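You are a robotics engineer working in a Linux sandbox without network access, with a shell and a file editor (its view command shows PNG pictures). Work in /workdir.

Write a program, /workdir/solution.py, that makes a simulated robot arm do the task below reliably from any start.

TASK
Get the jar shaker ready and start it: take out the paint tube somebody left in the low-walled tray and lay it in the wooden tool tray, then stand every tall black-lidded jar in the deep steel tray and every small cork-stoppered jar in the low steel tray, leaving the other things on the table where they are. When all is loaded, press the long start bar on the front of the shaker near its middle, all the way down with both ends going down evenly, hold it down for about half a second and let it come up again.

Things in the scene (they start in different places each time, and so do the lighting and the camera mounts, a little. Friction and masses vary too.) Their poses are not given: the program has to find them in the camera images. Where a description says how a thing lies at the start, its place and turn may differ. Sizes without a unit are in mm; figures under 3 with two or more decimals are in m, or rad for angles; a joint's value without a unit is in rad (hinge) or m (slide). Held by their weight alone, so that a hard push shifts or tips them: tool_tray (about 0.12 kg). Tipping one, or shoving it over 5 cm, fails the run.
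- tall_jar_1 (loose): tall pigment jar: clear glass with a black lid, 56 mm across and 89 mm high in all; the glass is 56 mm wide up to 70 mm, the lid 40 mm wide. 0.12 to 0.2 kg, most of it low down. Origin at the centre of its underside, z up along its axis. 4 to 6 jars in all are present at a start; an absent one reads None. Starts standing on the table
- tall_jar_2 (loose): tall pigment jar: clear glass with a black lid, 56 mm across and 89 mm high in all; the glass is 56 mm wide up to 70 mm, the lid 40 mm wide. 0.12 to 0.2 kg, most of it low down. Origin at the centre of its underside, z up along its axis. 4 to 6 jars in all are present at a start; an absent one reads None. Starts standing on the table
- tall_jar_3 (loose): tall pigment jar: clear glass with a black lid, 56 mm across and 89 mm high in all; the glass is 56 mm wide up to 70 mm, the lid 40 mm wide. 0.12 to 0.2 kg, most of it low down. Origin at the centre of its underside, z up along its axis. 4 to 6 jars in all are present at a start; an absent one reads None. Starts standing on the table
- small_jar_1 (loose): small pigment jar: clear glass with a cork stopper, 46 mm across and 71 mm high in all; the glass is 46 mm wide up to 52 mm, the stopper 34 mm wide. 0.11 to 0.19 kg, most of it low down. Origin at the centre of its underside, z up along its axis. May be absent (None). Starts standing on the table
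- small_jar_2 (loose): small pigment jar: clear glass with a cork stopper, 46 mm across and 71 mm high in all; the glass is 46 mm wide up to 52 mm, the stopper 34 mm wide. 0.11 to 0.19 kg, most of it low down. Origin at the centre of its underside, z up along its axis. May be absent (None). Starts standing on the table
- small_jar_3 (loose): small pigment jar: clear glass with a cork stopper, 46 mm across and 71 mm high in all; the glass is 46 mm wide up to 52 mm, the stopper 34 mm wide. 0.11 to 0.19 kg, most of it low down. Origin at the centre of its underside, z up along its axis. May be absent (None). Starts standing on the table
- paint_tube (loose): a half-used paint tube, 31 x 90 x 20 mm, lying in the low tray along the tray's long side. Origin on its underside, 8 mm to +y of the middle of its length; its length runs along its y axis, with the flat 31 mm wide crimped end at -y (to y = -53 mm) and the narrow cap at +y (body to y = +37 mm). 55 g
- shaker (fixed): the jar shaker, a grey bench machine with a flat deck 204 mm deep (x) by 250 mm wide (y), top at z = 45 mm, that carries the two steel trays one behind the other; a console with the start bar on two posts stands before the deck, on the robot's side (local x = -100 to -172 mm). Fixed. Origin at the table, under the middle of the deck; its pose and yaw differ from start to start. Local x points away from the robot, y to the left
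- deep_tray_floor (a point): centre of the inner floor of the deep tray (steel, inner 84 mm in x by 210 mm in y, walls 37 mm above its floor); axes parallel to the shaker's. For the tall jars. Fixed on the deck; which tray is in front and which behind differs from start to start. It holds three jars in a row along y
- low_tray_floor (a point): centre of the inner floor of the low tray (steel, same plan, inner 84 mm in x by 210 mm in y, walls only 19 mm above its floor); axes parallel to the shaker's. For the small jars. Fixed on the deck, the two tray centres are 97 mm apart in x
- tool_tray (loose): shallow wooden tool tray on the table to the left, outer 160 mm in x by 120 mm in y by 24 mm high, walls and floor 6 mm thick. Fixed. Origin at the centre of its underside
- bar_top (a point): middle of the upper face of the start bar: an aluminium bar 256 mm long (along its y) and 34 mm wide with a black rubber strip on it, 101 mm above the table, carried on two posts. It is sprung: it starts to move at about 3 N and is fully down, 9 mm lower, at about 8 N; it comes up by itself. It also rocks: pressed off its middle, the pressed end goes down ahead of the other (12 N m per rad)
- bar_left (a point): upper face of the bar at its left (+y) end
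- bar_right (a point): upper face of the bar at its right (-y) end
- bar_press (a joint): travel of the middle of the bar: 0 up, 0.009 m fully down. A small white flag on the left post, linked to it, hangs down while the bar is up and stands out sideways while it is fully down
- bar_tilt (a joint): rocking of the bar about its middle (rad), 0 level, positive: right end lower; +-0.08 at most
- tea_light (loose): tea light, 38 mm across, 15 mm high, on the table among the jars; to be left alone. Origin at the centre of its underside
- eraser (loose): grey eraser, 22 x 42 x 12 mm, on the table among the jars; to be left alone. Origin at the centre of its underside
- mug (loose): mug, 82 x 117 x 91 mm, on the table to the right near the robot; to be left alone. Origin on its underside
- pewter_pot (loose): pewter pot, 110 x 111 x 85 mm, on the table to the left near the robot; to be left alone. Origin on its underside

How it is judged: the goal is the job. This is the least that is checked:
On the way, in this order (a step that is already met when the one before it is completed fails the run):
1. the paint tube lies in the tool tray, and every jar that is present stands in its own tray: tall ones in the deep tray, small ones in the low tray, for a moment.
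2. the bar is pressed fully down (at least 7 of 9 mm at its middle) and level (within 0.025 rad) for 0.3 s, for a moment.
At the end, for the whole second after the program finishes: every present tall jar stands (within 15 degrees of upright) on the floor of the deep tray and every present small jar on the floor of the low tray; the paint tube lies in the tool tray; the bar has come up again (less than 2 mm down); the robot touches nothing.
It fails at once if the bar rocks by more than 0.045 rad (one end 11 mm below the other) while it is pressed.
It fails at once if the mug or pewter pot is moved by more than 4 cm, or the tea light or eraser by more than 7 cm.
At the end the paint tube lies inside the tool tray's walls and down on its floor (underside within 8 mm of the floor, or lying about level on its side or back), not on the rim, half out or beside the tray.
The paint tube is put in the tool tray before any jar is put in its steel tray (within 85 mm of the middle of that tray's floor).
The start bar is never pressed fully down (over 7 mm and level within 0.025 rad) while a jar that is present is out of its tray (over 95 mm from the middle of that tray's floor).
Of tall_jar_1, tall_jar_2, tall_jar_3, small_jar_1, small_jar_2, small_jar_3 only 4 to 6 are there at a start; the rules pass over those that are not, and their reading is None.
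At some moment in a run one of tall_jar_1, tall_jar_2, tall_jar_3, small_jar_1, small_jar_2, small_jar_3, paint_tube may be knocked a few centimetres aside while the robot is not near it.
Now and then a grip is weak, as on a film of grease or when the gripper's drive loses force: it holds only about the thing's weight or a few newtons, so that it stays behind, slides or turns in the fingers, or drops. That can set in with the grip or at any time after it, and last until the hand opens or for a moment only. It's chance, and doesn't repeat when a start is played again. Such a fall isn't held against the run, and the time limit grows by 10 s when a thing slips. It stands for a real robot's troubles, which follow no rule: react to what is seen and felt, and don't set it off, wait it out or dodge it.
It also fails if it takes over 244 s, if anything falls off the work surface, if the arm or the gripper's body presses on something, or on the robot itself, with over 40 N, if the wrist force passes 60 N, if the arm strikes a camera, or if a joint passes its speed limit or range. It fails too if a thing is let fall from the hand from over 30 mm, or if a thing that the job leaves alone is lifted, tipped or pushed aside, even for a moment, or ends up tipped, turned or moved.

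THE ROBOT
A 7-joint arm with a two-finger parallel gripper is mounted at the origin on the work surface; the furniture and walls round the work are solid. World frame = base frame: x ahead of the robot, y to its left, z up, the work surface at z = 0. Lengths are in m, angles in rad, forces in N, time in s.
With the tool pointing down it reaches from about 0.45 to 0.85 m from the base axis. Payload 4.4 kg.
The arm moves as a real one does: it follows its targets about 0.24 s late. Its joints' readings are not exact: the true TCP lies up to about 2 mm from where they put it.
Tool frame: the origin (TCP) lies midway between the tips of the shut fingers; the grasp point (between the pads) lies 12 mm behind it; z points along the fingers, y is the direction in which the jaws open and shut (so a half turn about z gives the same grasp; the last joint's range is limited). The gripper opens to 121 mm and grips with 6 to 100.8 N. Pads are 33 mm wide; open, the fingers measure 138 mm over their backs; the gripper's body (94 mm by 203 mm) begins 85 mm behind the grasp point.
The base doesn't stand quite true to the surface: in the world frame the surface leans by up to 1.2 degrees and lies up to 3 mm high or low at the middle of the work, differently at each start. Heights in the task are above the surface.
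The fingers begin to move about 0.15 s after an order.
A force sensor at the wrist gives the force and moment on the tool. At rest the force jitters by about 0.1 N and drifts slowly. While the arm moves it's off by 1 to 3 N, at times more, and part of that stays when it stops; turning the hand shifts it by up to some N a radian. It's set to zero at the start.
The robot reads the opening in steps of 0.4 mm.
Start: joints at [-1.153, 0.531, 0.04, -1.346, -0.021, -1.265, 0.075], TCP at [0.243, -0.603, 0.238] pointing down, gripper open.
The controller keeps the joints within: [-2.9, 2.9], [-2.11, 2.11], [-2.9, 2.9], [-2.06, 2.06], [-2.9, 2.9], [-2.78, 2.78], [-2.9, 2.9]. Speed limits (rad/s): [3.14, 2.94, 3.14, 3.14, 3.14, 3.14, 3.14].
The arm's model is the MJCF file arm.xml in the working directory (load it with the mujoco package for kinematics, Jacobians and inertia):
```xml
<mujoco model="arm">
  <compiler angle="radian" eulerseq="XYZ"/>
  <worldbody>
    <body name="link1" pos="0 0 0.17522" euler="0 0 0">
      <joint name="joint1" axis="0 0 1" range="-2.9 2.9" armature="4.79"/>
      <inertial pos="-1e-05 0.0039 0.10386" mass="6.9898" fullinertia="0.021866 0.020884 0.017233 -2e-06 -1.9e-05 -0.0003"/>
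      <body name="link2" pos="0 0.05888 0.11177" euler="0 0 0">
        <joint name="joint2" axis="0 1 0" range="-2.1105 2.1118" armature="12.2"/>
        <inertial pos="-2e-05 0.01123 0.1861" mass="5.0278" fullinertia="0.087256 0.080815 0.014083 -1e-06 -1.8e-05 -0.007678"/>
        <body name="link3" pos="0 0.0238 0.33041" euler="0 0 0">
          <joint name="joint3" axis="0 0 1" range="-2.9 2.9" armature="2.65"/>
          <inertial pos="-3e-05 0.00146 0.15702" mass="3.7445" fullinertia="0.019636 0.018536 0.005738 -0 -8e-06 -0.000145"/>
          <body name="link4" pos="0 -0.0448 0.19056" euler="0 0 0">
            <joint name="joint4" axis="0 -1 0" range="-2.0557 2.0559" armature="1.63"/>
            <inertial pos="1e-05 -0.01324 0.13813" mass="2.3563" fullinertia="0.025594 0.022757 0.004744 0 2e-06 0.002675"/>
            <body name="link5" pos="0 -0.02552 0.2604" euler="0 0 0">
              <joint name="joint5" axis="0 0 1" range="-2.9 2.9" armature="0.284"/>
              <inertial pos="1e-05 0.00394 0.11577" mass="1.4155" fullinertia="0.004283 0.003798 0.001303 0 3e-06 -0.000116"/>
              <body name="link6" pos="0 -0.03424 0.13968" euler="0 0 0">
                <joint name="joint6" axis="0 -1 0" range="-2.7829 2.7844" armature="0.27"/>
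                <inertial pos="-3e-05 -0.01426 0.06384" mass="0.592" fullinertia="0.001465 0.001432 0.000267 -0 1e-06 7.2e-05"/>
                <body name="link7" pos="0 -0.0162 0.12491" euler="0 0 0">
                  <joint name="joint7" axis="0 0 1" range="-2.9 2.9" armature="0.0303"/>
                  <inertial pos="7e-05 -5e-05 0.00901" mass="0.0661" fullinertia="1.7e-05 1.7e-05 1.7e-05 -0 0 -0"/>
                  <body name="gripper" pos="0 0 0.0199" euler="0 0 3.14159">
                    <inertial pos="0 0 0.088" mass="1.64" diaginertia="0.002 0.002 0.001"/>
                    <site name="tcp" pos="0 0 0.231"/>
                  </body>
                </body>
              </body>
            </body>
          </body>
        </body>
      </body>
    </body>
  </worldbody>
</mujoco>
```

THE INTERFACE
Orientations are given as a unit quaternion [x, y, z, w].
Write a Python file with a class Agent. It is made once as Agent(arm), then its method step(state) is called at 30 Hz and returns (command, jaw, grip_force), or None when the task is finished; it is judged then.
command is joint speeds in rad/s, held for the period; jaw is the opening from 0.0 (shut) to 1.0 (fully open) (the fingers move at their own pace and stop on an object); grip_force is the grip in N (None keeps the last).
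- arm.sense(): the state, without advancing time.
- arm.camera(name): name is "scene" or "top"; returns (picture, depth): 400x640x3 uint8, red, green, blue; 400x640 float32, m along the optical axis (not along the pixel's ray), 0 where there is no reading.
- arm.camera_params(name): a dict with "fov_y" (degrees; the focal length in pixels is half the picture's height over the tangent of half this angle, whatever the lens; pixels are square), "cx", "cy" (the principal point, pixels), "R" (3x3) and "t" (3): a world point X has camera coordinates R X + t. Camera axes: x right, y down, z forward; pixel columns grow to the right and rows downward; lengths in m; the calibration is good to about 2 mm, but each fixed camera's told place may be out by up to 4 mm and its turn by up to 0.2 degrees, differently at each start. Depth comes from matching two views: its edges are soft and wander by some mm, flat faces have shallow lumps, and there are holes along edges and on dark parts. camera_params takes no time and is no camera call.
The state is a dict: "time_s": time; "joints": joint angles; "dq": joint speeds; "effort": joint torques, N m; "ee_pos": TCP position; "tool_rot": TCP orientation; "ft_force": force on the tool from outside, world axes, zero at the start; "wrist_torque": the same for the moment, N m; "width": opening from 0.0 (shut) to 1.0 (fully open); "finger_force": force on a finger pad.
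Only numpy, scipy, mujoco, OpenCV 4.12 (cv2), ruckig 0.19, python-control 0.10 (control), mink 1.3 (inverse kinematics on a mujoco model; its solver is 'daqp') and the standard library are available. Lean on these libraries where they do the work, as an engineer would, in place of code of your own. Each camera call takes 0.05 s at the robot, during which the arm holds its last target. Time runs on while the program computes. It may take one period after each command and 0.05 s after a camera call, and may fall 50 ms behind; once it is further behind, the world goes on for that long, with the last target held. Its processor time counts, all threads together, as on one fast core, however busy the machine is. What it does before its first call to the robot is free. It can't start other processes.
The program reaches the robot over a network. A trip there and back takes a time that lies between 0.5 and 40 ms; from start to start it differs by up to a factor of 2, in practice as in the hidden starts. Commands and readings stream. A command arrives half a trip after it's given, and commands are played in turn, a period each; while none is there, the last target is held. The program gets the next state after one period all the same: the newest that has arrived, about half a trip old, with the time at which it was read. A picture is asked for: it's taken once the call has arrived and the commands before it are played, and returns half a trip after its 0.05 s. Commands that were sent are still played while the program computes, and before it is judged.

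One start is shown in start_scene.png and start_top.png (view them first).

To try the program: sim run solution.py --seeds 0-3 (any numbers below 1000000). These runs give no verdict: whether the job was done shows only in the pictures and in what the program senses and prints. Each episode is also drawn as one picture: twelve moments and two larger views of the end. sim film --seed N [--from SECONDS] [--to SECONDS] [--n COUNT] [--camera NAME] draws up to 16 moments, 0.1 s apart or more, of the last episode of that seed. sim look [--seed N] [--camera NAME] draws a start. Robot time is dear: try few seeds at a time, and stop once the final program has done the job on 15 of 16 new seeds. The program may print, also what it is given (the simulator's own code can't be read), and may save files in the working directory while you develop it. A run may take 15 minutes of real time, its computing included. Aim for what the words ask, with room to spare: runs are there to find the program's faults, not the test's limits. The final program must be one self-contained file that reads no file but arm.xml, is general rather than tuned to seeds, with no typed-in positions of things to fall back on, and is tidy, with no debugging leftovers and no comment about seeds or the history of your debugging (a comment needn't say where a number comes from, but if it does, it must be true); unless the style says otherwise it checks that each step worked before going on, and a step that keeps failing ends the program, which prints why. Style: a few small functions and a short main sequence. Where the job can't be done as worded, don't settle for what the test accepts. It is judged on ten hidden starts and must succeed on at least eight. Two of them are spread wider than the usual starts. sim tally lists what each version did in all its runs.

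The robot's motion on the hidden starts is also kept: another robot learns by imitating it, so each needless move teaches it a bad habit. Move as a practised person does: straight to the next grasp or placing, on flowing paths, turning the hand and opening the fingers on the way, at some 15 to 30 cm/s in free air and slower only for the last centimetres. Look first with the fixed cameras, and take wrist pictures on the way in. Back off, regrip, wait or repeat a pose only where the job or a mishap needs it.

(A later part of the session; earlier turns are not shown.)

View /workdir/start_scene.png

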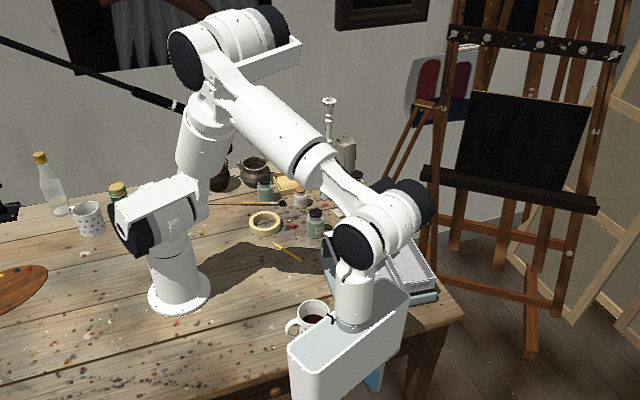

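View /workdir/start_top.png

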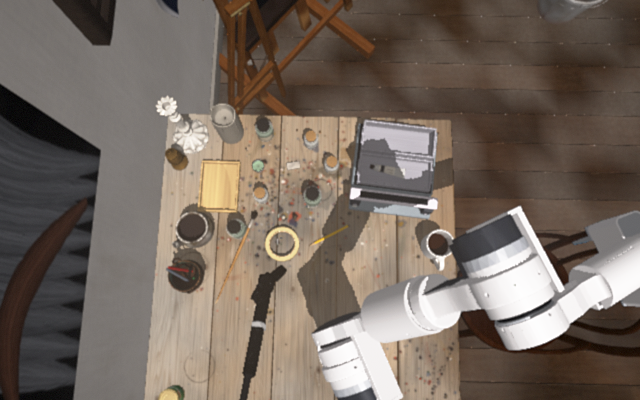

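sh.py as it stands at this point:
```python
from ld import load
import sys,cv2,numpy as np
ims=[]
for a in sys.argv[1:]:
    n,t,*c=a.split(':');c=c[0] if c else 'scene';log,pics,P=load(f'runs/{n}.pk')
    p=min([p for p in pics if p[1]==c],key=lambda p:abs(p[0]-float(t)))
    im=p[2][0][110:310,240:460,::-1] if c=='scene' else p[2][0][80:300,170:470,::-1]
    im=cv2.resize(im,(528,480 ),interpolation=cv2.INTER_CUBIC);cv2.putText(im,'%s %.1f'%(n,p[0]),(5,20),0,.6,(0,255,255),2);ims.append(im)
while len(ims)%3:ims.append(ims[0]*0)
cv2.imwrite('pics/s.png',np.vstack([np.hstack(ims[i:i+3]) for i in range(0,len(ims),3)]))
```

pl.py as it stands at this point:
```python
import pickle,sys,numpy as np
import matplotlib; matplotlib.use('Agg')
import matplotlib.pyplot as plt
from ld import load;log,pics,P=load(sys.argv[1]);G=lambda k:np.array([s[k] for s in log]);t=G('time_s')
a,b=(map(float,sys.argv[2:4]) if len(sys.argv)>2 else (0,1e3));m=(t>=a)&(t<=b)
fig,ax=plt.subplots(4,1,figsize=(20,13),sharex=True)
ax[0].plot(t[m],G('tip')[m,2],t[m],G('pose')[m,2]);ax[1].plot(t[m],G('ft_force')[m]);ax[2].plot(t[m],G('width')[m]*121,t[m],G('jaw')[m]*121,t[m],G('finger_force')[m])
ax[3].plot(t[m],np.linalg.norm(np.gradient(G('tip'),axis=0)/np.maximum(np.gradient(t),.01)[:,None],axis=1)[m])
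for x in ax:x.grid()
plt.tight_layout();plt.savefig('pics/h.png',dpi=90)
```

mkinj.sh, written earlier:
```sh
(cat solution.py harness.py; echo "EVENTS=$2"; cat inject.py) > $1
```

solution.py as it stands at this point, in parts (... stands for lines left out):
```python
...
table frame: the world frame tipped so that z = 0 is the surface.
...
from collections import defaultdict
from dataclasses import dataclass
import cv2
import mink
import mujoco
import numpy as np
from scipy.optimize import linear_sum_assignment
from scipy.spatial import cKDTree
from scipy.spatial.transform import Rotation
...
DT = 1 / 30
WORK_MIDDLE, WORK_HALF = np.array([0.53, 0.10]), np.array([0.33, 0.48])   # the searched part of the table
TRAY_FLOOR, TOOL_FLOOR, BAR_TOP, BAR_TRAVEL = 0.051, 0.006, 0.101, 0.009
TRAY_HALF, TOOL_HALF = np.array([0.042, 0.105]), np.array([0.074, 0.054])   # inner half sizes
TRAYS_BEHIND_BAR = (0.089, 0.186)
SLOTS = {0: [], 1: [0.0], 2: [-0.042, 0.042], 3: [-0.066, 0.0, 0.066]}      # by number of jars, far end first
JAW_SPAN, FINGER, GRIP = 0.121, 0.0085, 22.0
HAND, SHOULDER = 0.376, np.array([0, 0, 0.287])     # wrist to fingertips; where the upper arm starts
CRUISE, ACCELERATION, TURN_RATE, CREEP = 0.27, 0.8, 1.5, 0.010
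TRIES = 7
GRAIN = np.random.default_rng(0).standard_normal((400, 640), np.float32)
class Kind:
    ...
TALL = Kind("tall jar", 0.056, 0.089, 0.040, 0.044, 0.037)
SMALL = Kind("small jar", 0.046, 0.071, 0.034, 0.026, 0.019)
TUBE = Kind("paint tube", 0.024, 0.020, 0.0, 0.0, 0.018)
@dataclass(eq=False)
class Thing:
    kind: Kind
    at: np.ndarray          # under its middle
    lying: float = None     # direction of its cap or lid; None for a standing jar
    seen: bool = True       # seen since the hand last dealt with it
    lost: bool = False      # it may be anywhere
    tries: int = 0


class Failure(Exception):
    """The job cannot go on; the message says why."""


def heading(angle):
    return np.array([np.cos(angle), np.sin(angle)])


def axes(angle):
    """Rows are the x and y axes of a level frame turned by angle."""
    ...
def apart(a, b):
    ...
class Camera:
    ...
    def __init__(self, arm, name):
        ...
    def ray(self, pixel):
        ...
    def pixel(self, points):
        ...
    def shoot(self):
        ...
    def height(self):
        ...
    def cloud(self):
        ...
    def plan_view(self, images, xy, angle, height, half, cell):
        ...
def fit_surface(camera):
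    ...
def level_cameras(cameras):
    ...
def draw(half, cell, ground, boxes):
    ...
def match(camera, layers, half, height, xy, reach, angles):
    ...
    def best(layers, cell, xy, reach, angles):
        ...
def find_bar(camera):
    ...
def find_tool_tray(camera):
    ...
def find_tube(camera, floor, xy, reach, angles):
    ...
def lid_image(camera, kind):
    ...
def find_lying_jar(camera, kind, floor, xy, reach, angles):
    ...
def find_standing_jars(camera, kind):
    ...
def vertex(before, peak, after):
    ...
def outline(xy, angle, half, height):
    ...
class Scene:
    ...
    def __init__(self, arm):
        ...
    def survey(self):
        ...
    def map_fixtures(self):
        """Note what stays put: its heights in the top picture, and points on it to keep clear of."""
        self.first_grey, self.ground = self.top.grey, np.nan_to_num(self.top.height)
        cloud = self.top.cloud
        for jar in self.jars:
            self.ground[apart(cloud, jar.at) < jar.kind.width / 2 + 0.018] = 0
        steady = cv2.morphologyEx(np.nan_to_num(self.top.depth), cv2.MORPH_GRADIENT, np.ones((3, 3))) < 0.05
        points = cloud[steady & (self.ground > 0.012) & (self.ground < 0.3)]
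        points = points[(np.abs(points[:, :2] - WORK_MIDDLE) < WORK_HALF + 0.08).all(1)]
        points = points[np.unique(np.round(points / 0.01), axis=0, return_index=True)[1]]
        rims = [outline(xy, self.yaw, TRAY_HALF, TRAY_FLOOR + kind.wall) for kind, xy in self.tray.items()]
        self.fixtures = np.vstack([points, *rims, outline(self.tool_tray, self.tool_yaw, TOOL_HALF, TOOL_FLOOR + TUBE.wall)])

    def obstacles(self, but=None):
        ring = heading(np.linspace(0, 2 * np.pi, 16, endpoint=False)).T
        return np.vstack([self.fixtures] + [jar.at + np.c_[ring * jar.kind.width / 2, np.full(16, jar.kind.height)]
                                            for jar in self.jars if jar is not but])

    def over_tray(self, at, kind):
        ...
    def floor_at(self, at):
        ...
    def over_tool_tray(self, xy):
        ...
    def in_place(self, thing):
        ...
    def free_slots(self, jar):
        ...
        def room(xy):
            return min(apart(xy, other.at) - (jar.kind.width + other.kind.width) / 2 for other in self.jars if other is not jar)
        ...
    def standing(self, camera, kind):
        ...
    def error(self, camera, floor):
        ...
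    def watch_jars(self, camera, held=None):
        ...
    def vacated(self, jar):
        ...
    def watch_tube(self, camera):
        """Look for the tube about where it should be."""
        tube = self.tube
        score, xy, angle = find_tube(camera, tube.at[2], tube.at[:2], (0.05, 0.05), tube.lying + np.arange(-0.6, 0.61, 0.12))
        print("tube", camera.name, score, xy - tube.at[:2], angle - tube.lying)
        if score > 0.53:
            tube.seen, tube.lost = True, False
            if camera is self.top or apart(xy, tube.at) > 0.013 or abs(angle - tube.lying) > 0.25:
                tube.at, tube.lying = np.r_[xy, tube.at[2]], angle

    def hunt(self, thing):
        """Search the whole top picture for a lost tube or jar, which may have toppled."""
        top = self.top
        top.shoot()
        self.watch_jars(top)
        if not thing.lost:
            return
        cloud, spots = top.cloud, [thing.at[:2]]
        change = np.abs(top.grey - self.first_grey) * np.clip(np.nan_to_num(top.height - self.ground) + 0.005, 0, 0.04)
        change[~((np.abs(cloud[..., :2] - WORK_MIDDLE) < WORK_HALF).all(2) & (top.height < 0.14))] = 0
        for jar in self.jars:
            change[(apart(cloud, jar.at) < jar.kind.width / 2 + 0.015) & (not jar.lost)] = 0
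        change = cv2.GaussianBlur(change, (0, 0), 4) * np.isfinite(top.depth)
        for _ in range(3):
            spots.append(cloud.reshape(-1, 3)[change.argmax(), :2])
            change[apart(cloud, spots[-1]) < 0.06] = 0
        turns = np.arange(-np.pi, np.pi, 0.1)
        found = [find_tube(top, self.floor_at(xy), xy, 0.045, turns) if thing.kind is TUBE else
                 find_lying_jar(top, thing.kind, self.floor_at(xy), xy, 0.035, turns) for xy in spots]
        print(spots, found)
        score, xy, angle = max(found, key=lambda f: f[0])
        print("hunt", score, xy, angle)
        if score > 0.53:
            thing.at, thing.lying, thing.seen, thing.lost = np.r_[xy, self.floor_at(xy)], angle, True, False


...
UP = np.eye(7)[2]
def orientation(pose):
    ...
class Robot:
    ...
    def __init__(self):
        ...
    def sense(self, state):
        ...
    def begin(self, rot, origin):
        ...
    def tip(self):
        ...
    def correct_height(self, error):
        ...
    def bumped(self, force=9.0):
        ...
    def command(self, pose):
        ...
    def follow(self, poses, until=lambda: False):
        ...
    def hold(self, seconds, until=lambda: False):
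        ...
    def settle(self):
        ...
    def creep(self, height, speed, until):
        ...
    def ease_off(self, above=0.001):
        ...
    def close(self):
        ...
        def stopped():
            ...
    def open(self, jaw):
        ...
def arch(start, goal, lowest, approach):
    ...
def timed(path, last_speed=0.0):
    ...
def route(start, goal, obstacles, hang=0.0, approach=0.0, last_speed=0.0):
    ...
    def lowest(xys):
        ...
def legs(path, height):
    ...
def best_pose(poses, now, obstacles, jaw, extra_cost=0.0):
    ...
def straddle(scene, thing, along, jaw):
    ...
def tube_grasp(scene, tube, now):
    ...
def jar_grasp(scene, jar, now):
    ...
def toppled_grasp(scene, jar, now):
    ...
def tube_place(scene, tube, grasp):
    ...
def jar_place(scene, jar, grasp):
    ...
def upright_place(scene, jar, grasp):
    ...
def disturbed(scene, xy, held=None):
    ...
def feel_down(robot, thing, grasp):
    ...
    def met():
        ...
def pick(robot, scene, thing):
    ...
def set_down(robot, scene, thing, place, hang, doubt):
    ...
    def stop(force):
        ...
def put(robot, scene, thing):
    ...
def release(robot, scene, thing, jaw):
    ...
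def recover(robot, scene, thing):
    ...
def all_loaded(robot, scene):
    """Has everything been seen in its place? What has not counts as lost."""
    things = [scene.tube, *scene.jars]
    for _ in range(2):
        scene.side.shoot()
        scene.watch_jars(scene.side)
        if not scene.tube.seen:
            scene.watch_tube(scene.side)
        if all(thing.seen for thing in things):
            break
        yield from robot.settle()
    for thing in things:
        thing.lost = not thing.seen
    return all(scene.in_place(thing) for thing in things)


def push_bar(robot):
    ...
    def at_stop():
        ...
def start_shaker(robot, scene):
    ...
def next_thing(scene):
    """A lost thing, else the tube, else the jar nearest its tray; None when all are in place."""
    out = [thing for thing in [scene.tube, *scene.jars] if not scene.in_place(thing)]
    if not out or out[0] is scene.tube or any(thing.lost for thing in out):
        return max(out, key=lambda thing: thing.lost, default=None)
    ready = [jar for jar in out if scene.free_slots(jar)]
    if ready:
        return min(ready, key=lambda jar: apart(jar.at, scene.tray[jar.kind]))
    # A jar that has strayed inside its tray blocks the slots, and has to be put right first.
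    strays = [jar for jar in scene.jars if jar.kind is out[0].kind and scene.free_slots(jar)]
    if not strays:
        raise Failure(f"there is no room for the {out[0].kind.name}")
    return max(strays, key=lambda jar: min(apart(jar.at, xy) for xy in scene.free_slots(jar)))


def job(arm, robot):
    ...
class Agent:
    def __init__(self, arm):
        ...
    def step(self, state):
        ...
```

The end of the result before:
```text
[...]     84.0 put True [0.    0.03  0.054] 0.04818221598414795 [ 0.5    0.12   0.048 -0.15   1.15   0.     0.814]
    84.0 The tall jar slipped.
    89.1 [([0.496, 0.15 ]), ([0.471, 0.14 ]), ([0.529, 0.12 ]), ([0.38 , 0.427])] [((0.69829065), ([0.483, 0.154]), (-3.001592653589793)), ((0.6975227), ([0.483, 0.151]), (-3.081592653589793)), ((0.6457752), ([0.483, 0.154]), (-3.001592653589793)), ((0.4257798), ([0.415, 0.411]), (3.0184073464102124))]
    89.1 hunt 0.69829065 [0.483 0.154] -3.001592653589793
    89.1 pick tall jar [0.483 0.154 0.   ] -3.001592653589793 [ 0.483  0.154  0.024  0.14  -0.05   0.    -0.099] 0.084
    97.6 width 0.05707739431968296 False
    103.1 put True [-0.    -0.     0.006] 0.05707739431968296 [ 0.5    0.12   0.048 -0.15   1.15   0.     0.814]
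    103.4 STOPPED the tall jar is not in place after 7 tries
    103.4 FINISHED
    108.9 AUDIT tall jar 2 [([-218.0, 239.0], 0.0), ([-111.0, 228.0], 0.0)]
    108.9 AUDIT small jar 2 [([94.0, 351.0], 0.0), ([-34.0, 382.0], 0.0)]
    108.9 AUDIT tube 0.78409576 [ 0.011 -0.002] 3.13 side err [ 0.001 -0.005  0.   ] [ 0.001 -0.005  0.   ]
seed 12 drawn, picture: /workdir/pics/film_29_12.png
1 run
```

```bash
cd /workdir; python sh.py bd3a90:20.4:top bd3a90:27 bd3a90:109:top ca096f:32.8:top ca096f:28.3 bd3a90:16; python pl.py runs/bd3a90.pk 21 54; sim film --seed 12 --from 24.5 --to 26.6 --n 4 --camera scene
```

View /workdir/pics/s.png

View /workdir/pics/h.png

```text
picture: /workdir/pics/part_2_12.png
```

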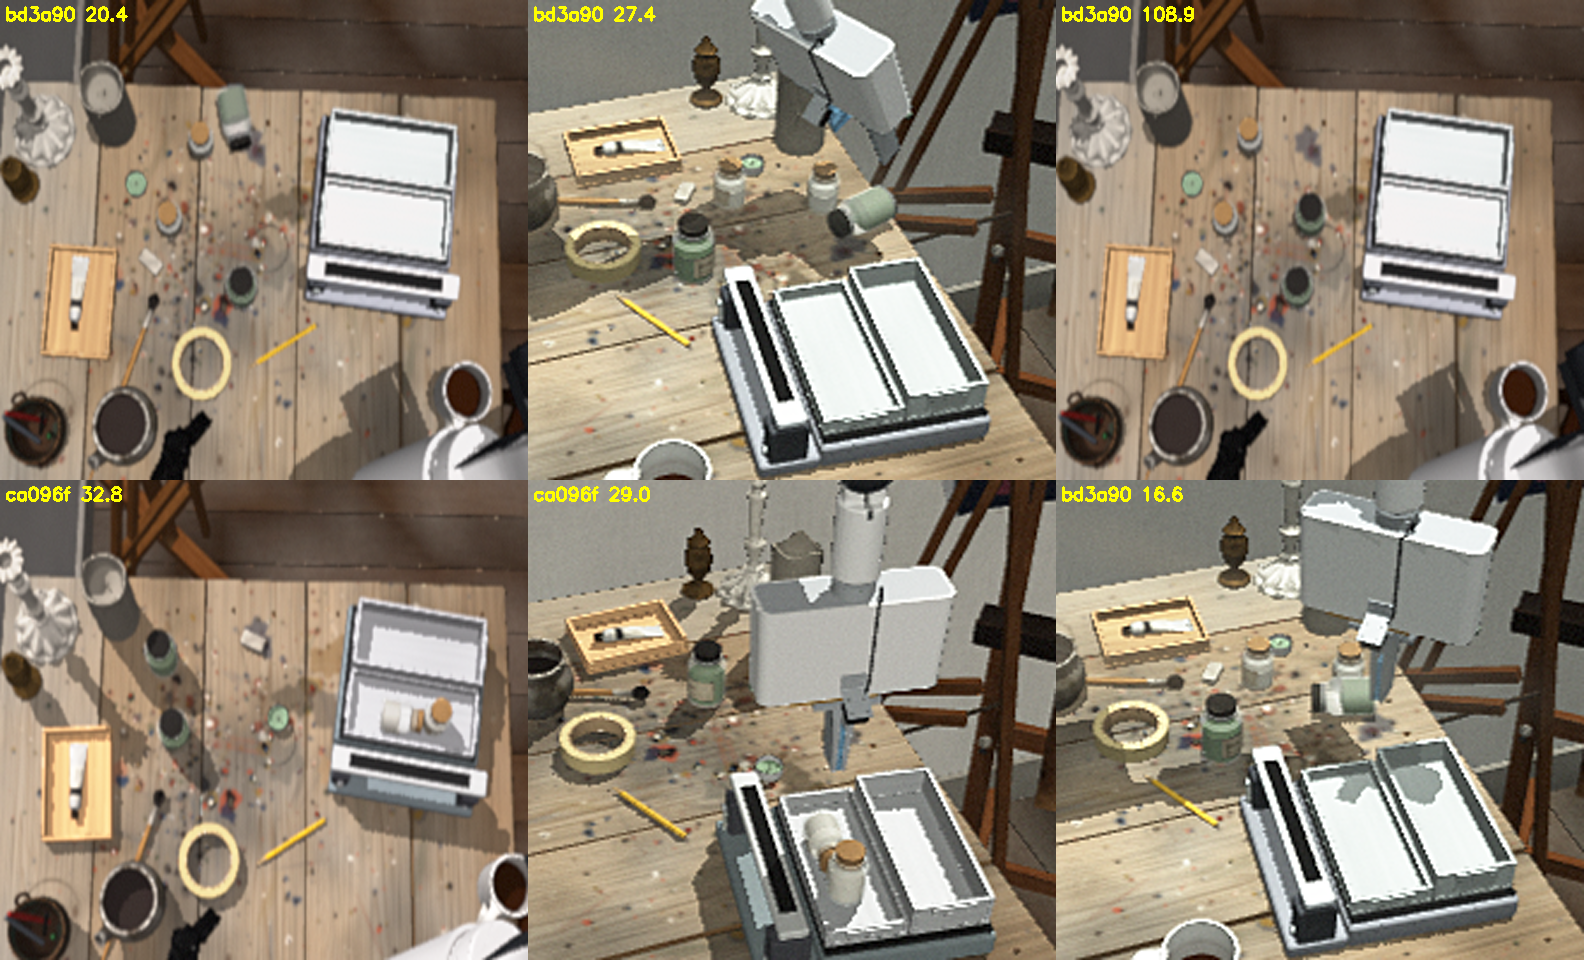

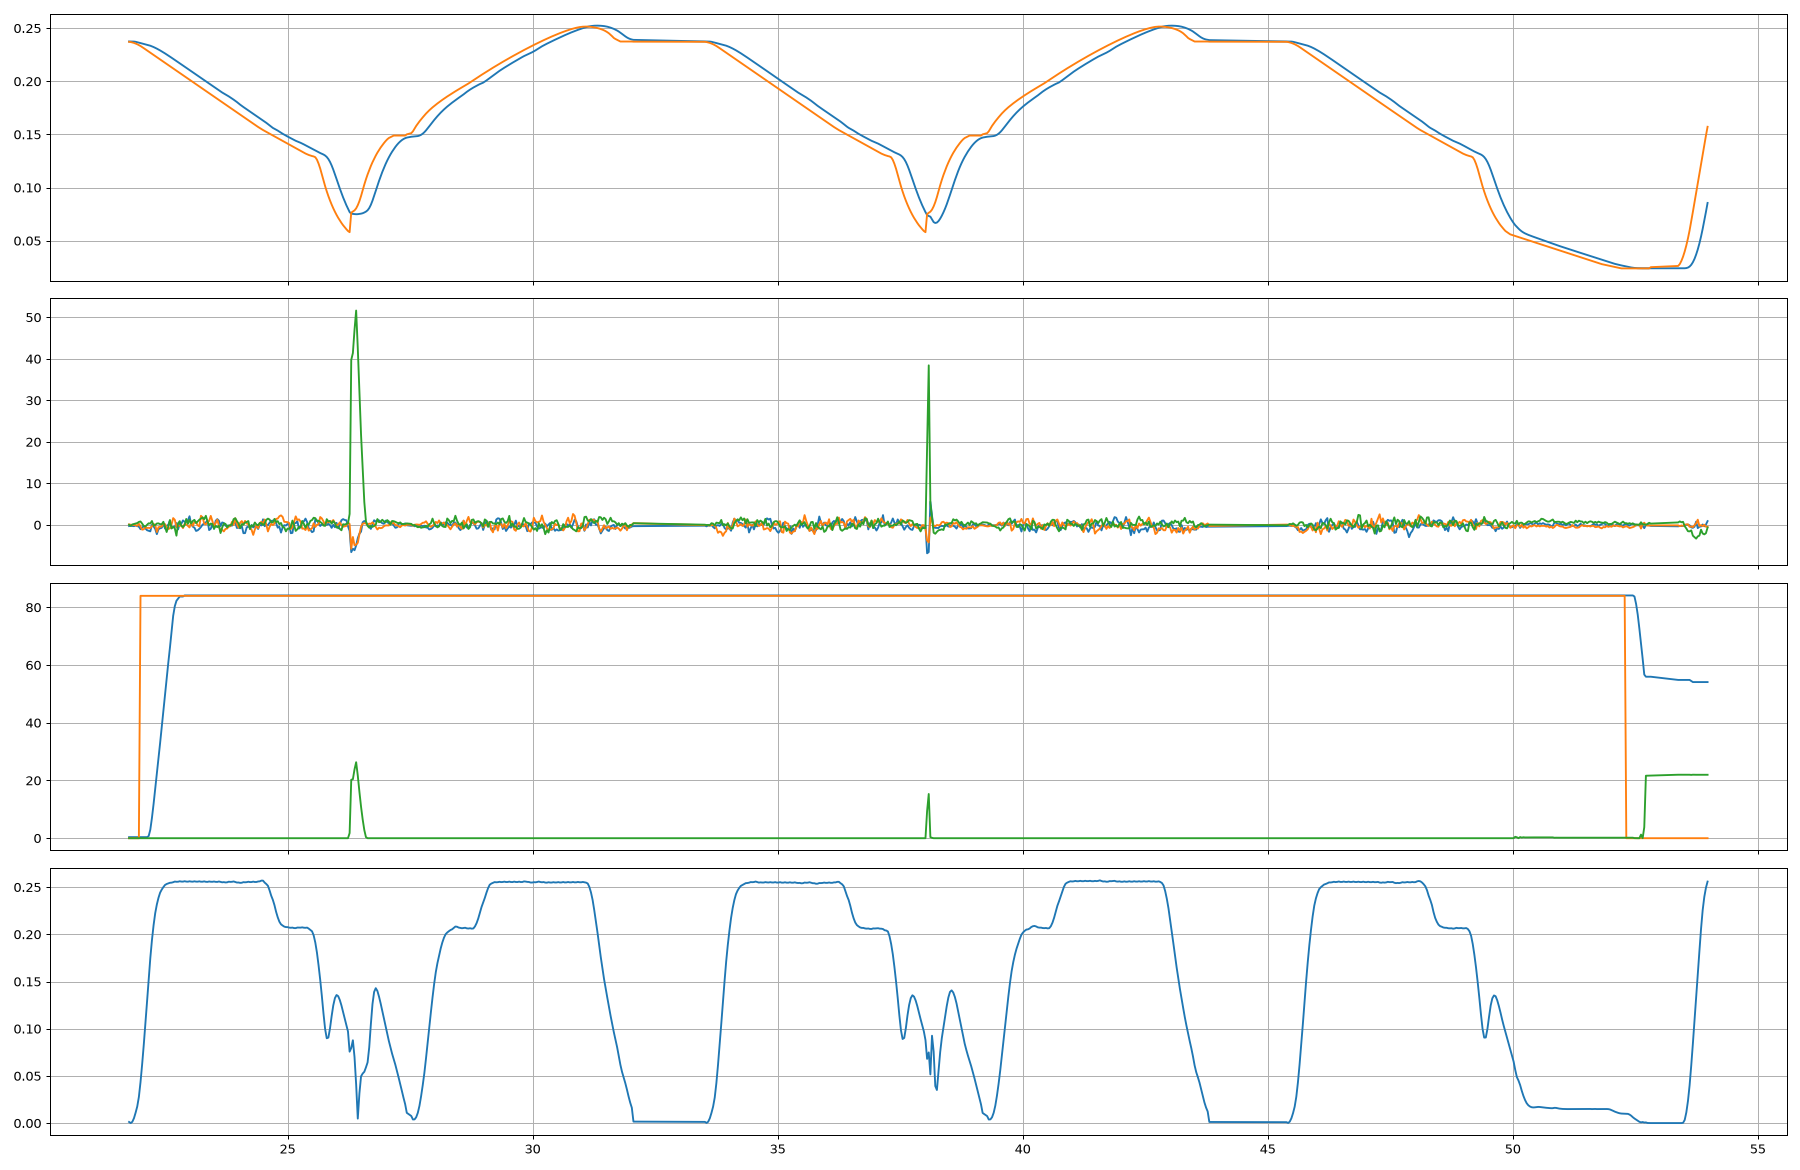

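```bash
cd /workdir; python - <<'E'
s=open('solution.py').read()
def rep(a,b):
    global s
    assert s.count(a)==1,a
    s=s.replace(a,b)
rep("""    tries: int = 0
""","""    tries: int = 0

    @property
    def radius(self):
        \"\"\"Of the circle it takes up on the table.\"\"\"
        return 0.053 if self.kind is TUBE else (self.kind.width if self.lying is None else self.kind.height) / 2
""")
rep("(jar.kind.width + other.kind.width) / 2 for","jar.kind.width / 2 - other.radius for")
rep("""        for jar in self.jars:
            change[(apart(cloud, jar.at) < jar.kind.width / 2 + 0.015) & (not jar.lost)] = 0
""","""        for other in self.things:
            change[(apart(cloud, other.at) < other.radius + 0.015) & (not other.lost)] = 0
""")
rep("""    def obstacles(""","""    @property
    def things(self):
        return [self.tube, *self.jars]

    def obstacles(""")
rep("jar.at + np.c_[ring * jar.kind.width / 2, np.full(16, jar.kind.height)]","jar.at + np.c_[ring * jar.radius, np.full(16, jar.kind.height)]")
rep("if score > 0.53:\n            thing.at","if score > (0.53 if thing.kind is TUBE else 0.46):\n            thing.at")
rep("""        return min(ready, key=lambda jar: apart(jar.at, scene.tray[jar.kind]))""","""        # A jar toppled on the table comes last, when there is most room to stand it up.
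        return min(ready, key=lambda jar: (jar.lying is not None and jar.at[2] < TRAY_FLOOR, apart(jar.at, scene.tray[jar.kind])))""")
rep("for thing in [scene.tube, *scene.jars] if","for thing in scene.things if")
rep("    things = [scene.tube, *scene.jars]\n","    things = scene.things\n")
rep("TRIES = 7","TRIES = 8")
open('solution.py','w').write(s)
E
sh mkinj.sh i1.py "{2:('dist',.05,6)}"
sh mkinj.sh i2.py "{1:('tick',30,2),3:('dist',.15,3)}"
(sim run i1.py --seeds 11 > o1.txt; sim run i2.py --seeds 12 > o2.txt); cat o1.txt o2.txt| sed 's/array//g;s/np.float..//g'| grep -v "moved \[\]\|tube top\|\[(\[" 
```

```text
seed 11: ran (77.43 s, 2.3 s of it while the program computed)
  peaks (forces smoothed over 0.04 s; joint_speed as a share of its limit): {'wrist_N': 23.14, 'joint_speed': 0.47}
  printed:
    LOG runs/ca096f.pk
    0.0 pick paint tube [ 0.506 -0.134  0.051] 1.5507963267948959 [ 0.504 -0.131  0.051 -1.591  0.     0.     0.   ] 0.042881927281354065
    5.7 floor -0.003159308153235077
    6.2 width 0.024461740422721267 False
    10.6 put True [0.    0.    0.001] 0.024461740422721267 [0.408 0.421 0.008 0.05  0.    0.12  0.605]
    10.8 pick small jar [0.426 0.088 0.   ] None [0.426 0.088 0.026 0.15  0.2   0.    0.   ] 0.074
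    14.4 width 0.04484652410832232 False
    17.8 put True [ 0.    -0.    -0.001] 0.04484652410832232 [ 0.493 -0.185  0.077  1.441  0.2    0.     0.   ]
    18.1 pick small jar [0.488 0.181 0.   ] None [0.488 0.181 0.026 0.9   0.    0.    0.259] 0.074
    21.9 width 0.04447589167767503 False
    23.3 INJECT ('dist', 0.05, 6) [0.499 0.017 0.138]
    23.7 put True [0.    0.018 0.072] 0.03817514035667107 [ 0.504 -0.101  0.077  1.441  0.     0.     0.   ]
    23.7 The small jar slipped.
    28.9 hunt 0.5257624 [ 0.512 -0.108] -2.041592653589792
    28.9 pick small jar [ 0.512 -0.108  0.051] -2.041592653589792 [ 0.508 -0.103  0.07  -2.042  0.25   0.     0.   ] 0.054776583893577646
    36.1 width 0.045958421400264196 False
    42.8 put True [-0.    -0.     0.013] 0.045958421400264196 [ 0.46   0.18   0.038  2.7   -1.15   0.     0.737]
    43.1 pick small jar [0.46 0.18 0.  ] None [ 0.46   0.18   0.026  1.95   0.     0.    -0.031] 0.074
    47.7 width 0.04410525924702774 False
    50.8 put True [ 0. -0. -0.] 0.04410525924702774 [ 0.504 -0.101  0.077  1.441  0.     0.     0.   ]
    51.1 pick tall jar [0.473 0.263 0.   ] None [0.473 0.263 0.044 1.5   0.    0.    0.527] 0.084
    53.2 moved [(([ 0.504, -0.101,  0.051]), ([ 0.503, -0.114,  0.051]))]
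    54.8 width 0.05448296730515191 False
    58.7 put True [ 0. -0. -0.] 0.05448296730515191 [ 0.589 -0.197  0.095  1.441  0.     0.     0.   ]
    59.0 pick tall jar [0.584 0.29  0.   ] None [0.584 0.29  0.044 1.05  0.    0.    0.664] 0.084
    63.2 width 0.05485359973579921 False
    66.9 put True [ 0.    -0.    -0.001] 0.05485359973579921 [ 0.6   -0.114  0.095  1.441  0.     0.     0.   ]
    70.7 press 0.1027194164748913 [ 0.407 -0.132  0.094] 14.371418241916682 [ 0.407 -0.131  0.106  1.441  0.     0.12  -0.006]
    71.1 held [ 0.407 -0.132  0.094] 21.104272039124076
    72.5 FINISHED
    76.1 AUDIT tube 0.7160696 [ 0.004 -0.015] -3.15 side err [0.002 0.001 0.   ] [-0.005  0.     0.   ]
seed 11 drawn, picture: /workdir/pics/film_30_11.png
1 run
seed 12: ran (77.05 s, 2.34 s of it while the program computed)
  peaks (forces smoothed over 0.04 s; joint_speed as a share of its limit): {'wrist_N': 24.08, 'joint_speed': 0.71}
  printed:
    LOG runs/bd3a90.pk
    0.0 pick paint tube [ 0.51  -0.135  0.051] 1.5407963267948959 [ 0.51  -0.132  0.051 -1.601  0.     0.     0.   ] 0.044372627203056084
    5.2 floor 0.0012357061345086087
    5.7 width 0.024461740422721267 False
    10.2 put True [ 0.     0.    -0.001] 0.024461740422721267 [ 0.386  0.43   0.008 -0.04   0.     0.     0.844]
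    10.5 pick tall jar [0.496 0.116 0.   ] None [ 0.496  0.116  0.044 -0.     0.     0.     0.058] 0.084
    14.1 width 0.05485359973579921 False
    15.1 INJECT ('tick', 30, 2) [0.515 0.069 0.142]
    15.4 put True [-0.064  0.172  0.07 ] 0.04744095112285337 [ 0.602 -0.163  0.095  1.481  0.     0.     0.   ]
    15.4 The tall jar slipped.
    20.4 hunt 0.8042366 [0.654 0.154] -2.881592653589793
    20.4 pick tall jar [0.411 0.136 0.   ] None [ 0.411  0.136  0.044 -1.95  -0.2    0.    -0.109] 0.084
    26.9 width 0.054112334874504626 False
    30.4 put True [ 0.    -0.    -0.001] 0.054112334874504626 [ 0.602 -0.163  0.095 -1.661 -0.2    0.     0.   ]
    30.7 pick small jar [0.631 0.227 0.   ] None [ 0.631  0.227  0.026 -1.35   0.     0.     0.444] 0.074
    34.5 width 0.04447589167767503 False
    36.2 INJECT ('dist', 0.15, 3) [0.574 0.052 0.173]
    36.6 put True [0.039 0.116 0.095] 0.03706324306472919 [ 0.506 -0.154  0.077 -1.661  0.     0.     0.   ]
    36.6 The small jar slipped.
    37.5 pick small jar [0.509 0.271 0.   ] None [ 0.509  0.271  0.026 -1.2    0.     0.     0.598] 0.074
    41.0 width 0.04484652410832232 False
    44.9 put True [ 0. -0. -0.] 0.04484652410832232 [ 0.506 -0.154  0.077 -1.661  0.     0.     0.   ]
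    45.2 pick tall jar [0.654 0.154 0.   ] -2.881592653589793 [ 0.658  0.155  0.024  0.26  -0.45   0.     0.091] 0.084
    51.5 width 0.0552242321664465 False
    57.9 put True [ 0.    -0.     0.002] 0.0552242321664465 [0.46  0.12  0.048 0.3   1.121 0.    1.395]
    58.2 pick tall jar [0.46 0.12 0.  ] None [0.46  0.12  0.044 0.3   0.1   0.    0.109] 0.084
    63.0 width 0.05485359973579921 False
    66.4 put True [ 0.    -0.    -0.001] 0.05485359973579921 [ 0.61  -0.079  0.095  1.481  0.1    0.     0.   ]
    70.2 press 0.10268042126222325 [ 0.418 -0.104  0.094] 15.491485149741997 [ 0.418 -0.104  0.106  1.481  0.     0.08  -0.112]
    70.6 held [ 0.418 -0.104  0.094] 17.94433359897082
    72.0 FINISHED
    75.7 AUDIT tube 0.7575822 [ 0.005 -0.001] 3.09 side err [ 0.001 -0.004  0.   ] [ 0.002 -0.005  0.   ]
seed 12 drawn, picture: /workdir/pics/film_31_12.png
1 run
```

```bash
cd /workdir; grep -h "AUDIT" o1.txt o2.txt; python sh.py ca096f:77:top bd3a90:76:top bd3a90:37.5
```

View /workdir/pics/s.png

```bash
cd /workdir; sed -n '195,420p' solution.py
```

```text
    76.1 AUDIT tall jar 2 [([-5.0, 43.0], 0.051), ([-5.0, -43.0], 0.051)]
    76.1 AUDIT small jar 2 [([-5.0, 32.0], 0.051), ([-5.0, -40.0], 0.051)]
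    76.1 AUDIT tube 0.7160696 [ 0.004 -0.015] -3.15 side err [0.002 0.001 0.   ] [-0.005  0.     0.   ]
    75.7 AUDIT tall jar 2 [([2.0, 44.0], 0.051), ([2.0, -44.0], 0.051)]
    75.7 AUDIT small jar 2 [([-0.0, -45.0], 0.051), ([-12.0, 61.0], 0.051)]
    75.7 AUDIT tube 0.7575822 [ 0.005 -0.001] 3.09 side err [ 0.001 -0.004  0.   ] [ 0.002 -0.005  0.   ]
```

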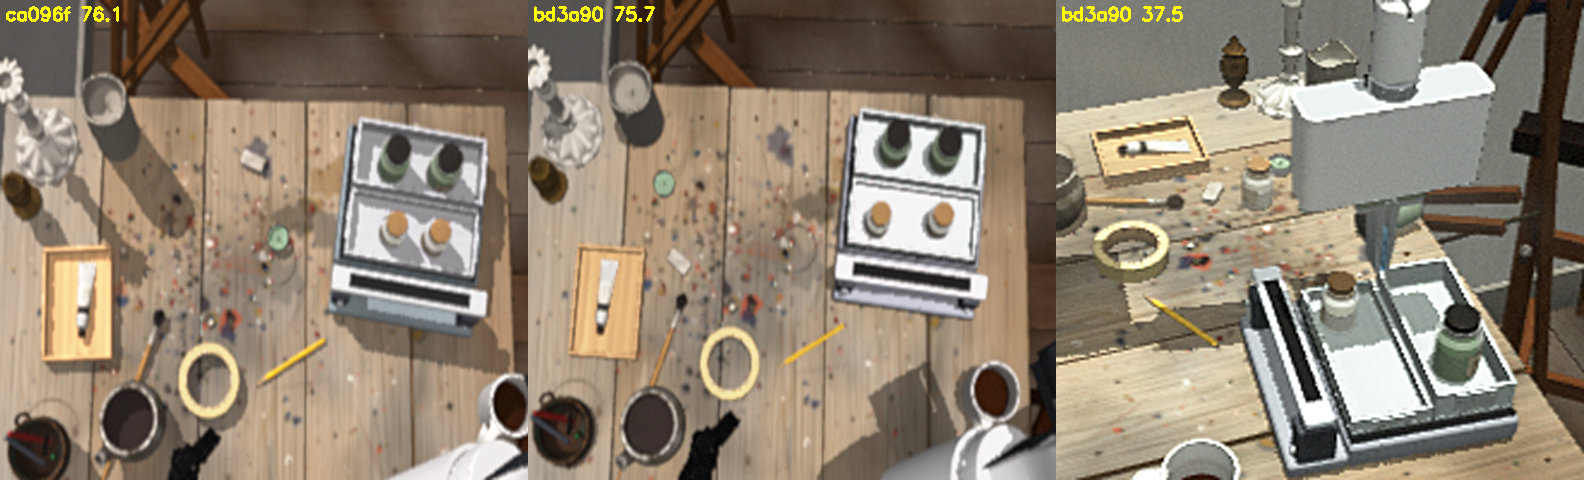

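```text


def find_tube(camera, floor, xy, reach, angles):
    """The tube and the direction of its cap: a white body with a dark band and a dark cap."""
    paint = (0.7, [(-0.053, 0.037, 0.011, 1), (0.011, 0.019, 0.010, 0.1), (0.040, 0.053, 0.007, 0)])
    layers = [(camera.grey, paint), (np.clip(camera.height - floor, 0, 0.02), (0, [(-0.035, 0.04, 0.012, 1)]))]
    return match(camera, layers, (0.060, 0.018), floor + 0.014, xy, reach, angles)


def lid_image(camera, kind):
    """An image in which the lids of a kind stand out brightly."""
    if kind is SMALL:
        return np.maximum(camera.warmth, 0.09)
    brown = np.maximum(cv2.blur(camera.warmth, (3, 3)) - 0.11, 0)
    return -np.log(np.minimum(camera.grey + 700 * brown, 130) + 20)


def find_lying_jar(camera, kind, floor, xy, reach, angles):
    """A toppled jar near xy and the direction of its lid."""
    end, neck = kind.height / 2, kind.height / 2 - 0.013
    lid, glass = (neck, end, kind.lid / 2, 1), (-end, neck, kind.width / 2, 1)
    layers = [(lid_image(camera, kind), (0, [lid])), (-camera.warmth, (0, [glass] if kind is SMALL else [glass, lid])),
              (np.clip(camera.height - floor, 0, kind.width), (0, [glass, lid]))]
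    return match(camera, layers, (end + 0.015, kind.width / 2 + 0.015), floor + 0.7 * kind.width, xy, reach, angles)


def find_standing_jars(camera, kind):
    """Where the standing jars of a kind are, from their lids: discs of the right colour, size and height."""
    radius = 0.53 * kind.lid * camera.focal / np.linalg.norm(camera.eye - [*WORK_MIDDLE, kind.height])
    n = int(radius + 3.5)
    disc = np.float32(np.clip((radius - np.hypot(*np.mgrid[-n:n + 1, -n:n + 1])) / 2 + 0.5, 0, 1))
    fit = np.pad(cv2.matchTemplate(lid_image(camera, kind), disc, cv2.TM_CCOEFF_NORMED), n)
    grey, warmth, height = cv2.blur(camera.grey, (5, 5)), cv2.blur(camera.warmth, (5, 5)), camera.height
    lids = (grey < 90) & (warmth < 0.12) if kind is TALL else (grey > 55) & (warmth > 0.14)
    lids &= (fit > 0.5) & (fit == cv2.dilate(fit, np.ones((n, n), np.uint8)))
    jars = []
    for row, col in np.argwhere(lids):
        heights = height[row - 3:row + 4, col - 3:col + 4]
        underside = np.nanmedian(heights) + 0.003 - kind.height if np.isfinite(heights).any() else np.inf
        floor = 0.0 if underside < TRAY_FLOOR / 2 else TRAY_FLOOR
        ray = camera.ray(np.array([col + vertex(*fit[row, col - 1:col + 2]), row + vertex(*fit[row - 1:row + 2, col])]))
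        lid = camera.eye + ray * (floor + kind.height - 0.007 - camera.eye[2]) / ray[2]
        if abs(underside - floor) < 0.02 and (np.abs(lid[:2] - WORK_MIDDLE) < WORK_HALF).all():
            jars.append((fit[row, col], np.r_[lid[:2], floor]))
    return sorted(jars, key=lambda jar: -jar[0])


def vertex(before, peak, after):
    """Offset of the top of the parabola through three samples."""
    return 0.5 * (before - after) / min(before - 2 * peak + after, -1e-6)


def outline(xy, angle, half, height):
    """Points round a level rectangle."""
    side, ones = np.linspace(-1, 1, 20), np.ones(20)
    square = np.c_[np.r_[side, side, ones, -ones], np.r_[ones, -ones, side, side]]
    return np.c_[xy + square * half @ axes(angle), np.full(80, height)]


class Scene:
    """What is known about the table, kept up to date from the cameras."""

    def __init__(self, arm):
        self.top, self.side = Camera(arm, "top"), Camera(arm, "scene")
        self.top.shoot()
        self.side.shoot()
        self.frame = level_cameras([self.top, self.side])
        self.errors = defaultdict(list)     # by camera and floor: where jars were seen less where they stand
        for _ in range(3):
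            missing = self.survey()
            if not missing:
                return
            self.top.shoot()
        raise Failure(f"cannot make out {missing}")

    def survey(self):
        """Find everything in the top picture; returns what could not be found, if anything."""
        top = self.top
        bar_score, self.bar, along = find_bar(top)
        tool_score, self.tool_tray, self.tool_yaw = find_tool_tray(top)
        self.yaw = along - np.pi / 2
        trays = [self.bar + heading(self.yaw) * behind for behind in TRAYS_BEHIND_BAR]
        tubes = [find_tube(top, TRAY_FLOOR, xy, (0.06, 0.025), along + np.arange(-0.6, 0.61, 0.1)) for xy in trays]
        low = int(tubes[1][0] > tubes[0][0])
        self.tray = {SMALL: trays[low], TALL: trays[1 - low]}
        self.tube = Thing(TUBE, np.r_[tubes[low][1], TRAY_FLOOR], tubes[low][2])
        self.jars = [Thing(kind, at) for kind in (TALL, SMALL)
                     for score, at in self.standing(top, kind)[:3] if score > (0.74 if kind is TALL else 0.64)]
        self.map_fixtures()
        found = {"the start bar": bar_score > 0.45, "the tool tray": tool_score > 0.3,
                 "the paint tube": tubes[low][0] > 0.4, "four to six jars": len(self.jars) >= 4}
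        return " or ".join(name for name, good in found.items() if not good)

    def map_fixtures(self):
        """Note what stays put: its heights in the top picture, and points on it to keep clear of."""
        self.first_grey, self.ground = self.top.grey, np.nan_to_num(self.top.height)
        cloud = self.top.cloud
        for jar in self.jars:
            self.ground[apart(cloud, jar.at) < jar.kind.width / 2 + 0.018] = 0
        steady = cv2.morphologyEx(np.nan_to_num(self.top.depth), cv2.MORPH_GRADIENT, np.ones((3, 3))) < 0.05
        points = cloud[steady & (self.ground > 0.012) & (self.ground < 0.3)]
        points = points[(np.abs(points[:, :2] - WORK_MIDDLE) < WORK_HALF + 0.08).all(1)]
        points = points[np.unique(np.round(points / 0.01), axis=0, return_index=True)[1]]
        rims = [outline(xy, self.yaw, TRAY_HALF, TRAY_FLOOR + kind.wall) for kind, xy in self.tray.items()]
        self.fixtures = np.vstack([points, *rims, outline(self.tool_tray, self.tool_yaw, TOOL_HALF, TOOL_FLOOR + TUBE.wall)])

    @property
    def things(self):
        return [self.tube, *self.jars]

    def obstacles(self, but=None):
        ring = heading(np.linspace(0, 2 * np.pi, 16, endpoint=False)).T
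        return np.vstack([self.fixtures] + [jar.at + np.c_[ring * jar.radius, np.full(16, jar.kind.height)]
                                            for jar in self.jars if jar is not but])

    def over_tray(self, at, kind):
        return (np.abs(axes(self.yaw) @ (at[:2] - self.tray[kind])) < TRAY_HALF).all()

    def floor_at(self, at):
        if any(self.over_tray(at, kind) for kind in self.tray):
            return TRAY_FLOOR
        return TOOL_FLOOR if self.over_tool_tray(at[:2]) else 0.0

    def over_tool_tray(self, xy):
        return (np.abs(axes(self.tool_yaw) @ (xy - self.tool_tray)) < TOOL_HALF).all()

    def in_place(self, thing):
        if thing.lost:
            return False
        if thing.kind is TUBE:
            return all(self.over_tool_tray(thing.at[:2] + end * heading(thing.lying)) for end in (-0.043, 0.027))
        return thing.lying is None and self.over_tray(thing.at, thing.kind)

    def free_slots(self, jar):
        """The jar's free places in its tray: the regular ones, or else the roomiest gap."""
        def room(xy):
            return min(apart(xy, other.at) - jar.kind.width / 2 - other.radius for other in self.jars if other is not jar)
        along, end = heading(self.yaw + np.pi / 2), TRAY_HALF[1] - jar.kind.width / 2 - 0.009
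        slots = self.tray[jar.kind] + np.outer(SLOTS[sum(other.kind is jar.kind for other in self.jars)], along)
        gap = max(self.tray[jar.kind] + np.outer(np.linspace(-end, end, 21), along), key=room)
        return [xy for xy in slots if room(xy) > 0.005] or [xy for xy in [gap] if room(xy) > 0.008]

    def standing(self, camera, kind):
        return [(score, at) for score, at in find_standing_jars(camera, kind) if abs(at[2] - self.floor_at(at)) < 0.01]

    def error(self, camera, floor):
        samples = self.errors[camera, floor > 0] or self.errors[camera, False]
        return np.median(samples, axis=0) if samples else np.zeros(3)

    def watch_jars(self, camera, held=None):
        """Pair the lids in the camera's picture with the known jars; returns the jars that have moved."""
        moved = []
        for kind in (TALL, SMALL):
            jars = [jar for jar in self.jars if jar.kind is kind and jar is not held and (jar.lost or jar.lying is None)]
            spots = [(score > 0.7, at, at - self.error(camera, at[2])) for score, at in self.standing(camera, kind)
                     if held is None or apart(at, held.at) > 0.03]
            cost = np.full((len(jars), len(spots)), 0.15)
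            for i, j in np.ndindex(cost.shape):
                clear, gap = spots[j][0], apart(jars[i].at, spots[j][2])
                if gap < 0.018 or clear and (gap < 0.1 or jars[i].lost):
                    cost[i, j] = 0.03 + 0.1 * gap if jars[i].lost else gap
            for i, j in zip(*linear_sum_assignment(cost)):
                if cost[i, j] == 0.15:
                    continue
                jar, (clear, raw, at) = jars[i], spots[j]
                samples = self.errors[camera, at[2] > 0]
                if cost[i, j] > (0.01 if clear and samples else 0.018):
                    jar.at = at
                    moved.append(jar)
                elif clear:
                    samples.append((raw - jar.at) * [1, 1, 0])
                jar.seen, jar.lost, jar.lying = True, False, None
        return moved

    def vacated(self, jar):
        """Does the scene camera see through the place where the jar should stand?"""
        camera, kind = self.side, jar.kind
        points = np.array([jar.at + self.error(camera, jar.at[2]) + camera.R[0] * across * kind.width + [0, 0, up * kind.height]
                           for across in (-0.25, 0, 0.25) for up in (0.3, 0.45, 0.6, 0.75)])
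        cols, rows = np.round(camera.pixel(points)).astype(int).T
        beyond = camera.depth[rows, cols] - (points - camera.eye) @ camera.R[2]
        print("beyond", beyond)
        return np.mean(beyond > 0.015) > 0.2

    def watch_tube(self, camera):
        """Look for the tube about where it should be."""
        tube = self.tube
        score, xy, angle = find_tube(camera, tube.at[2], tube.at[:2], (0.05, 0.05), tube.lying + np.arange(-0.6, 0.61, 0.12))
        print("tube", camera.name, score, xy - tube.at[:2], angle - tube.lying)
        if score > 0.53:
            tube.seen, tube.lost = True, False
            if camera is self.top or apart(xy, tube.at) > 0.013 or abs(angle - tube.lying) > 0.25:
                tube.at, tube.lying = np.r_[xy, tube.at[2]], angle

    def hunt(self, thing):
        """Search the whole top picture for a lost tube or jar, which may have toppled."""
        top = self.top
        top.shoot()
        self.watch_jars(top)
        if not thing.lost:
            return
        cloud, spots = top.cloud, [thing.at[:2]]
        change = np.abs(top.grey - self.first_grey) * np.clip(np.nan_to_num(top.height - self.ground) + 0.005, 0, 0.04)
        change[~((np.abs(cloud[..., :2] - WORK_MIDDLE) < WORK_HALF).all(2) & (top.height < 0.14))] = 0
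        for other in self.things:
            change[(apart(cloud, other.at) < other.radius + 0.015) & (not other.lost)] = 0
        change = cv2.GaussianBlur(change, (0, 0), 4) * np.isfinite(top.depth)
        for _ in range(3):
            spots.append(cloud.reshape(-1, 3)[change.argmax(), :2])
            change[apart(cloud, spots[-1]) < 0.06] = 0
        turns = np.arange(-np.pi, np.pi, 0.1)
        found = [find_tube(top, self.floor_at(xy), xy, 0.045, turns) if thing.kind is TUBE else
                 find_lying_jar(top, thing.kind, self.floor_at(xy), xy, 0.035, turns) for xy in spots]
        print(spots, found)
        score, xy, angle = max(found, key=lambda f: f[0])
        print("hunt", score, xy, angle)
        if score > (0.53 if thing.kind is TUBE else 0.46):
            thing.at, thing.lying, thing.seen, thing.lost = np.r_[xy, self.floor_at(xy)], angle, True, False


# ---------------------------------------------------------------- moving
# A pose is (x, y, z, yaw, pitch, roll, swivel): the fingertips, pointing straight down at zero pitch
# and roll with the pads along the yaw, and the angle of joint 3, which swings the elbow aside.

UP = np.eye(7)[2]
```

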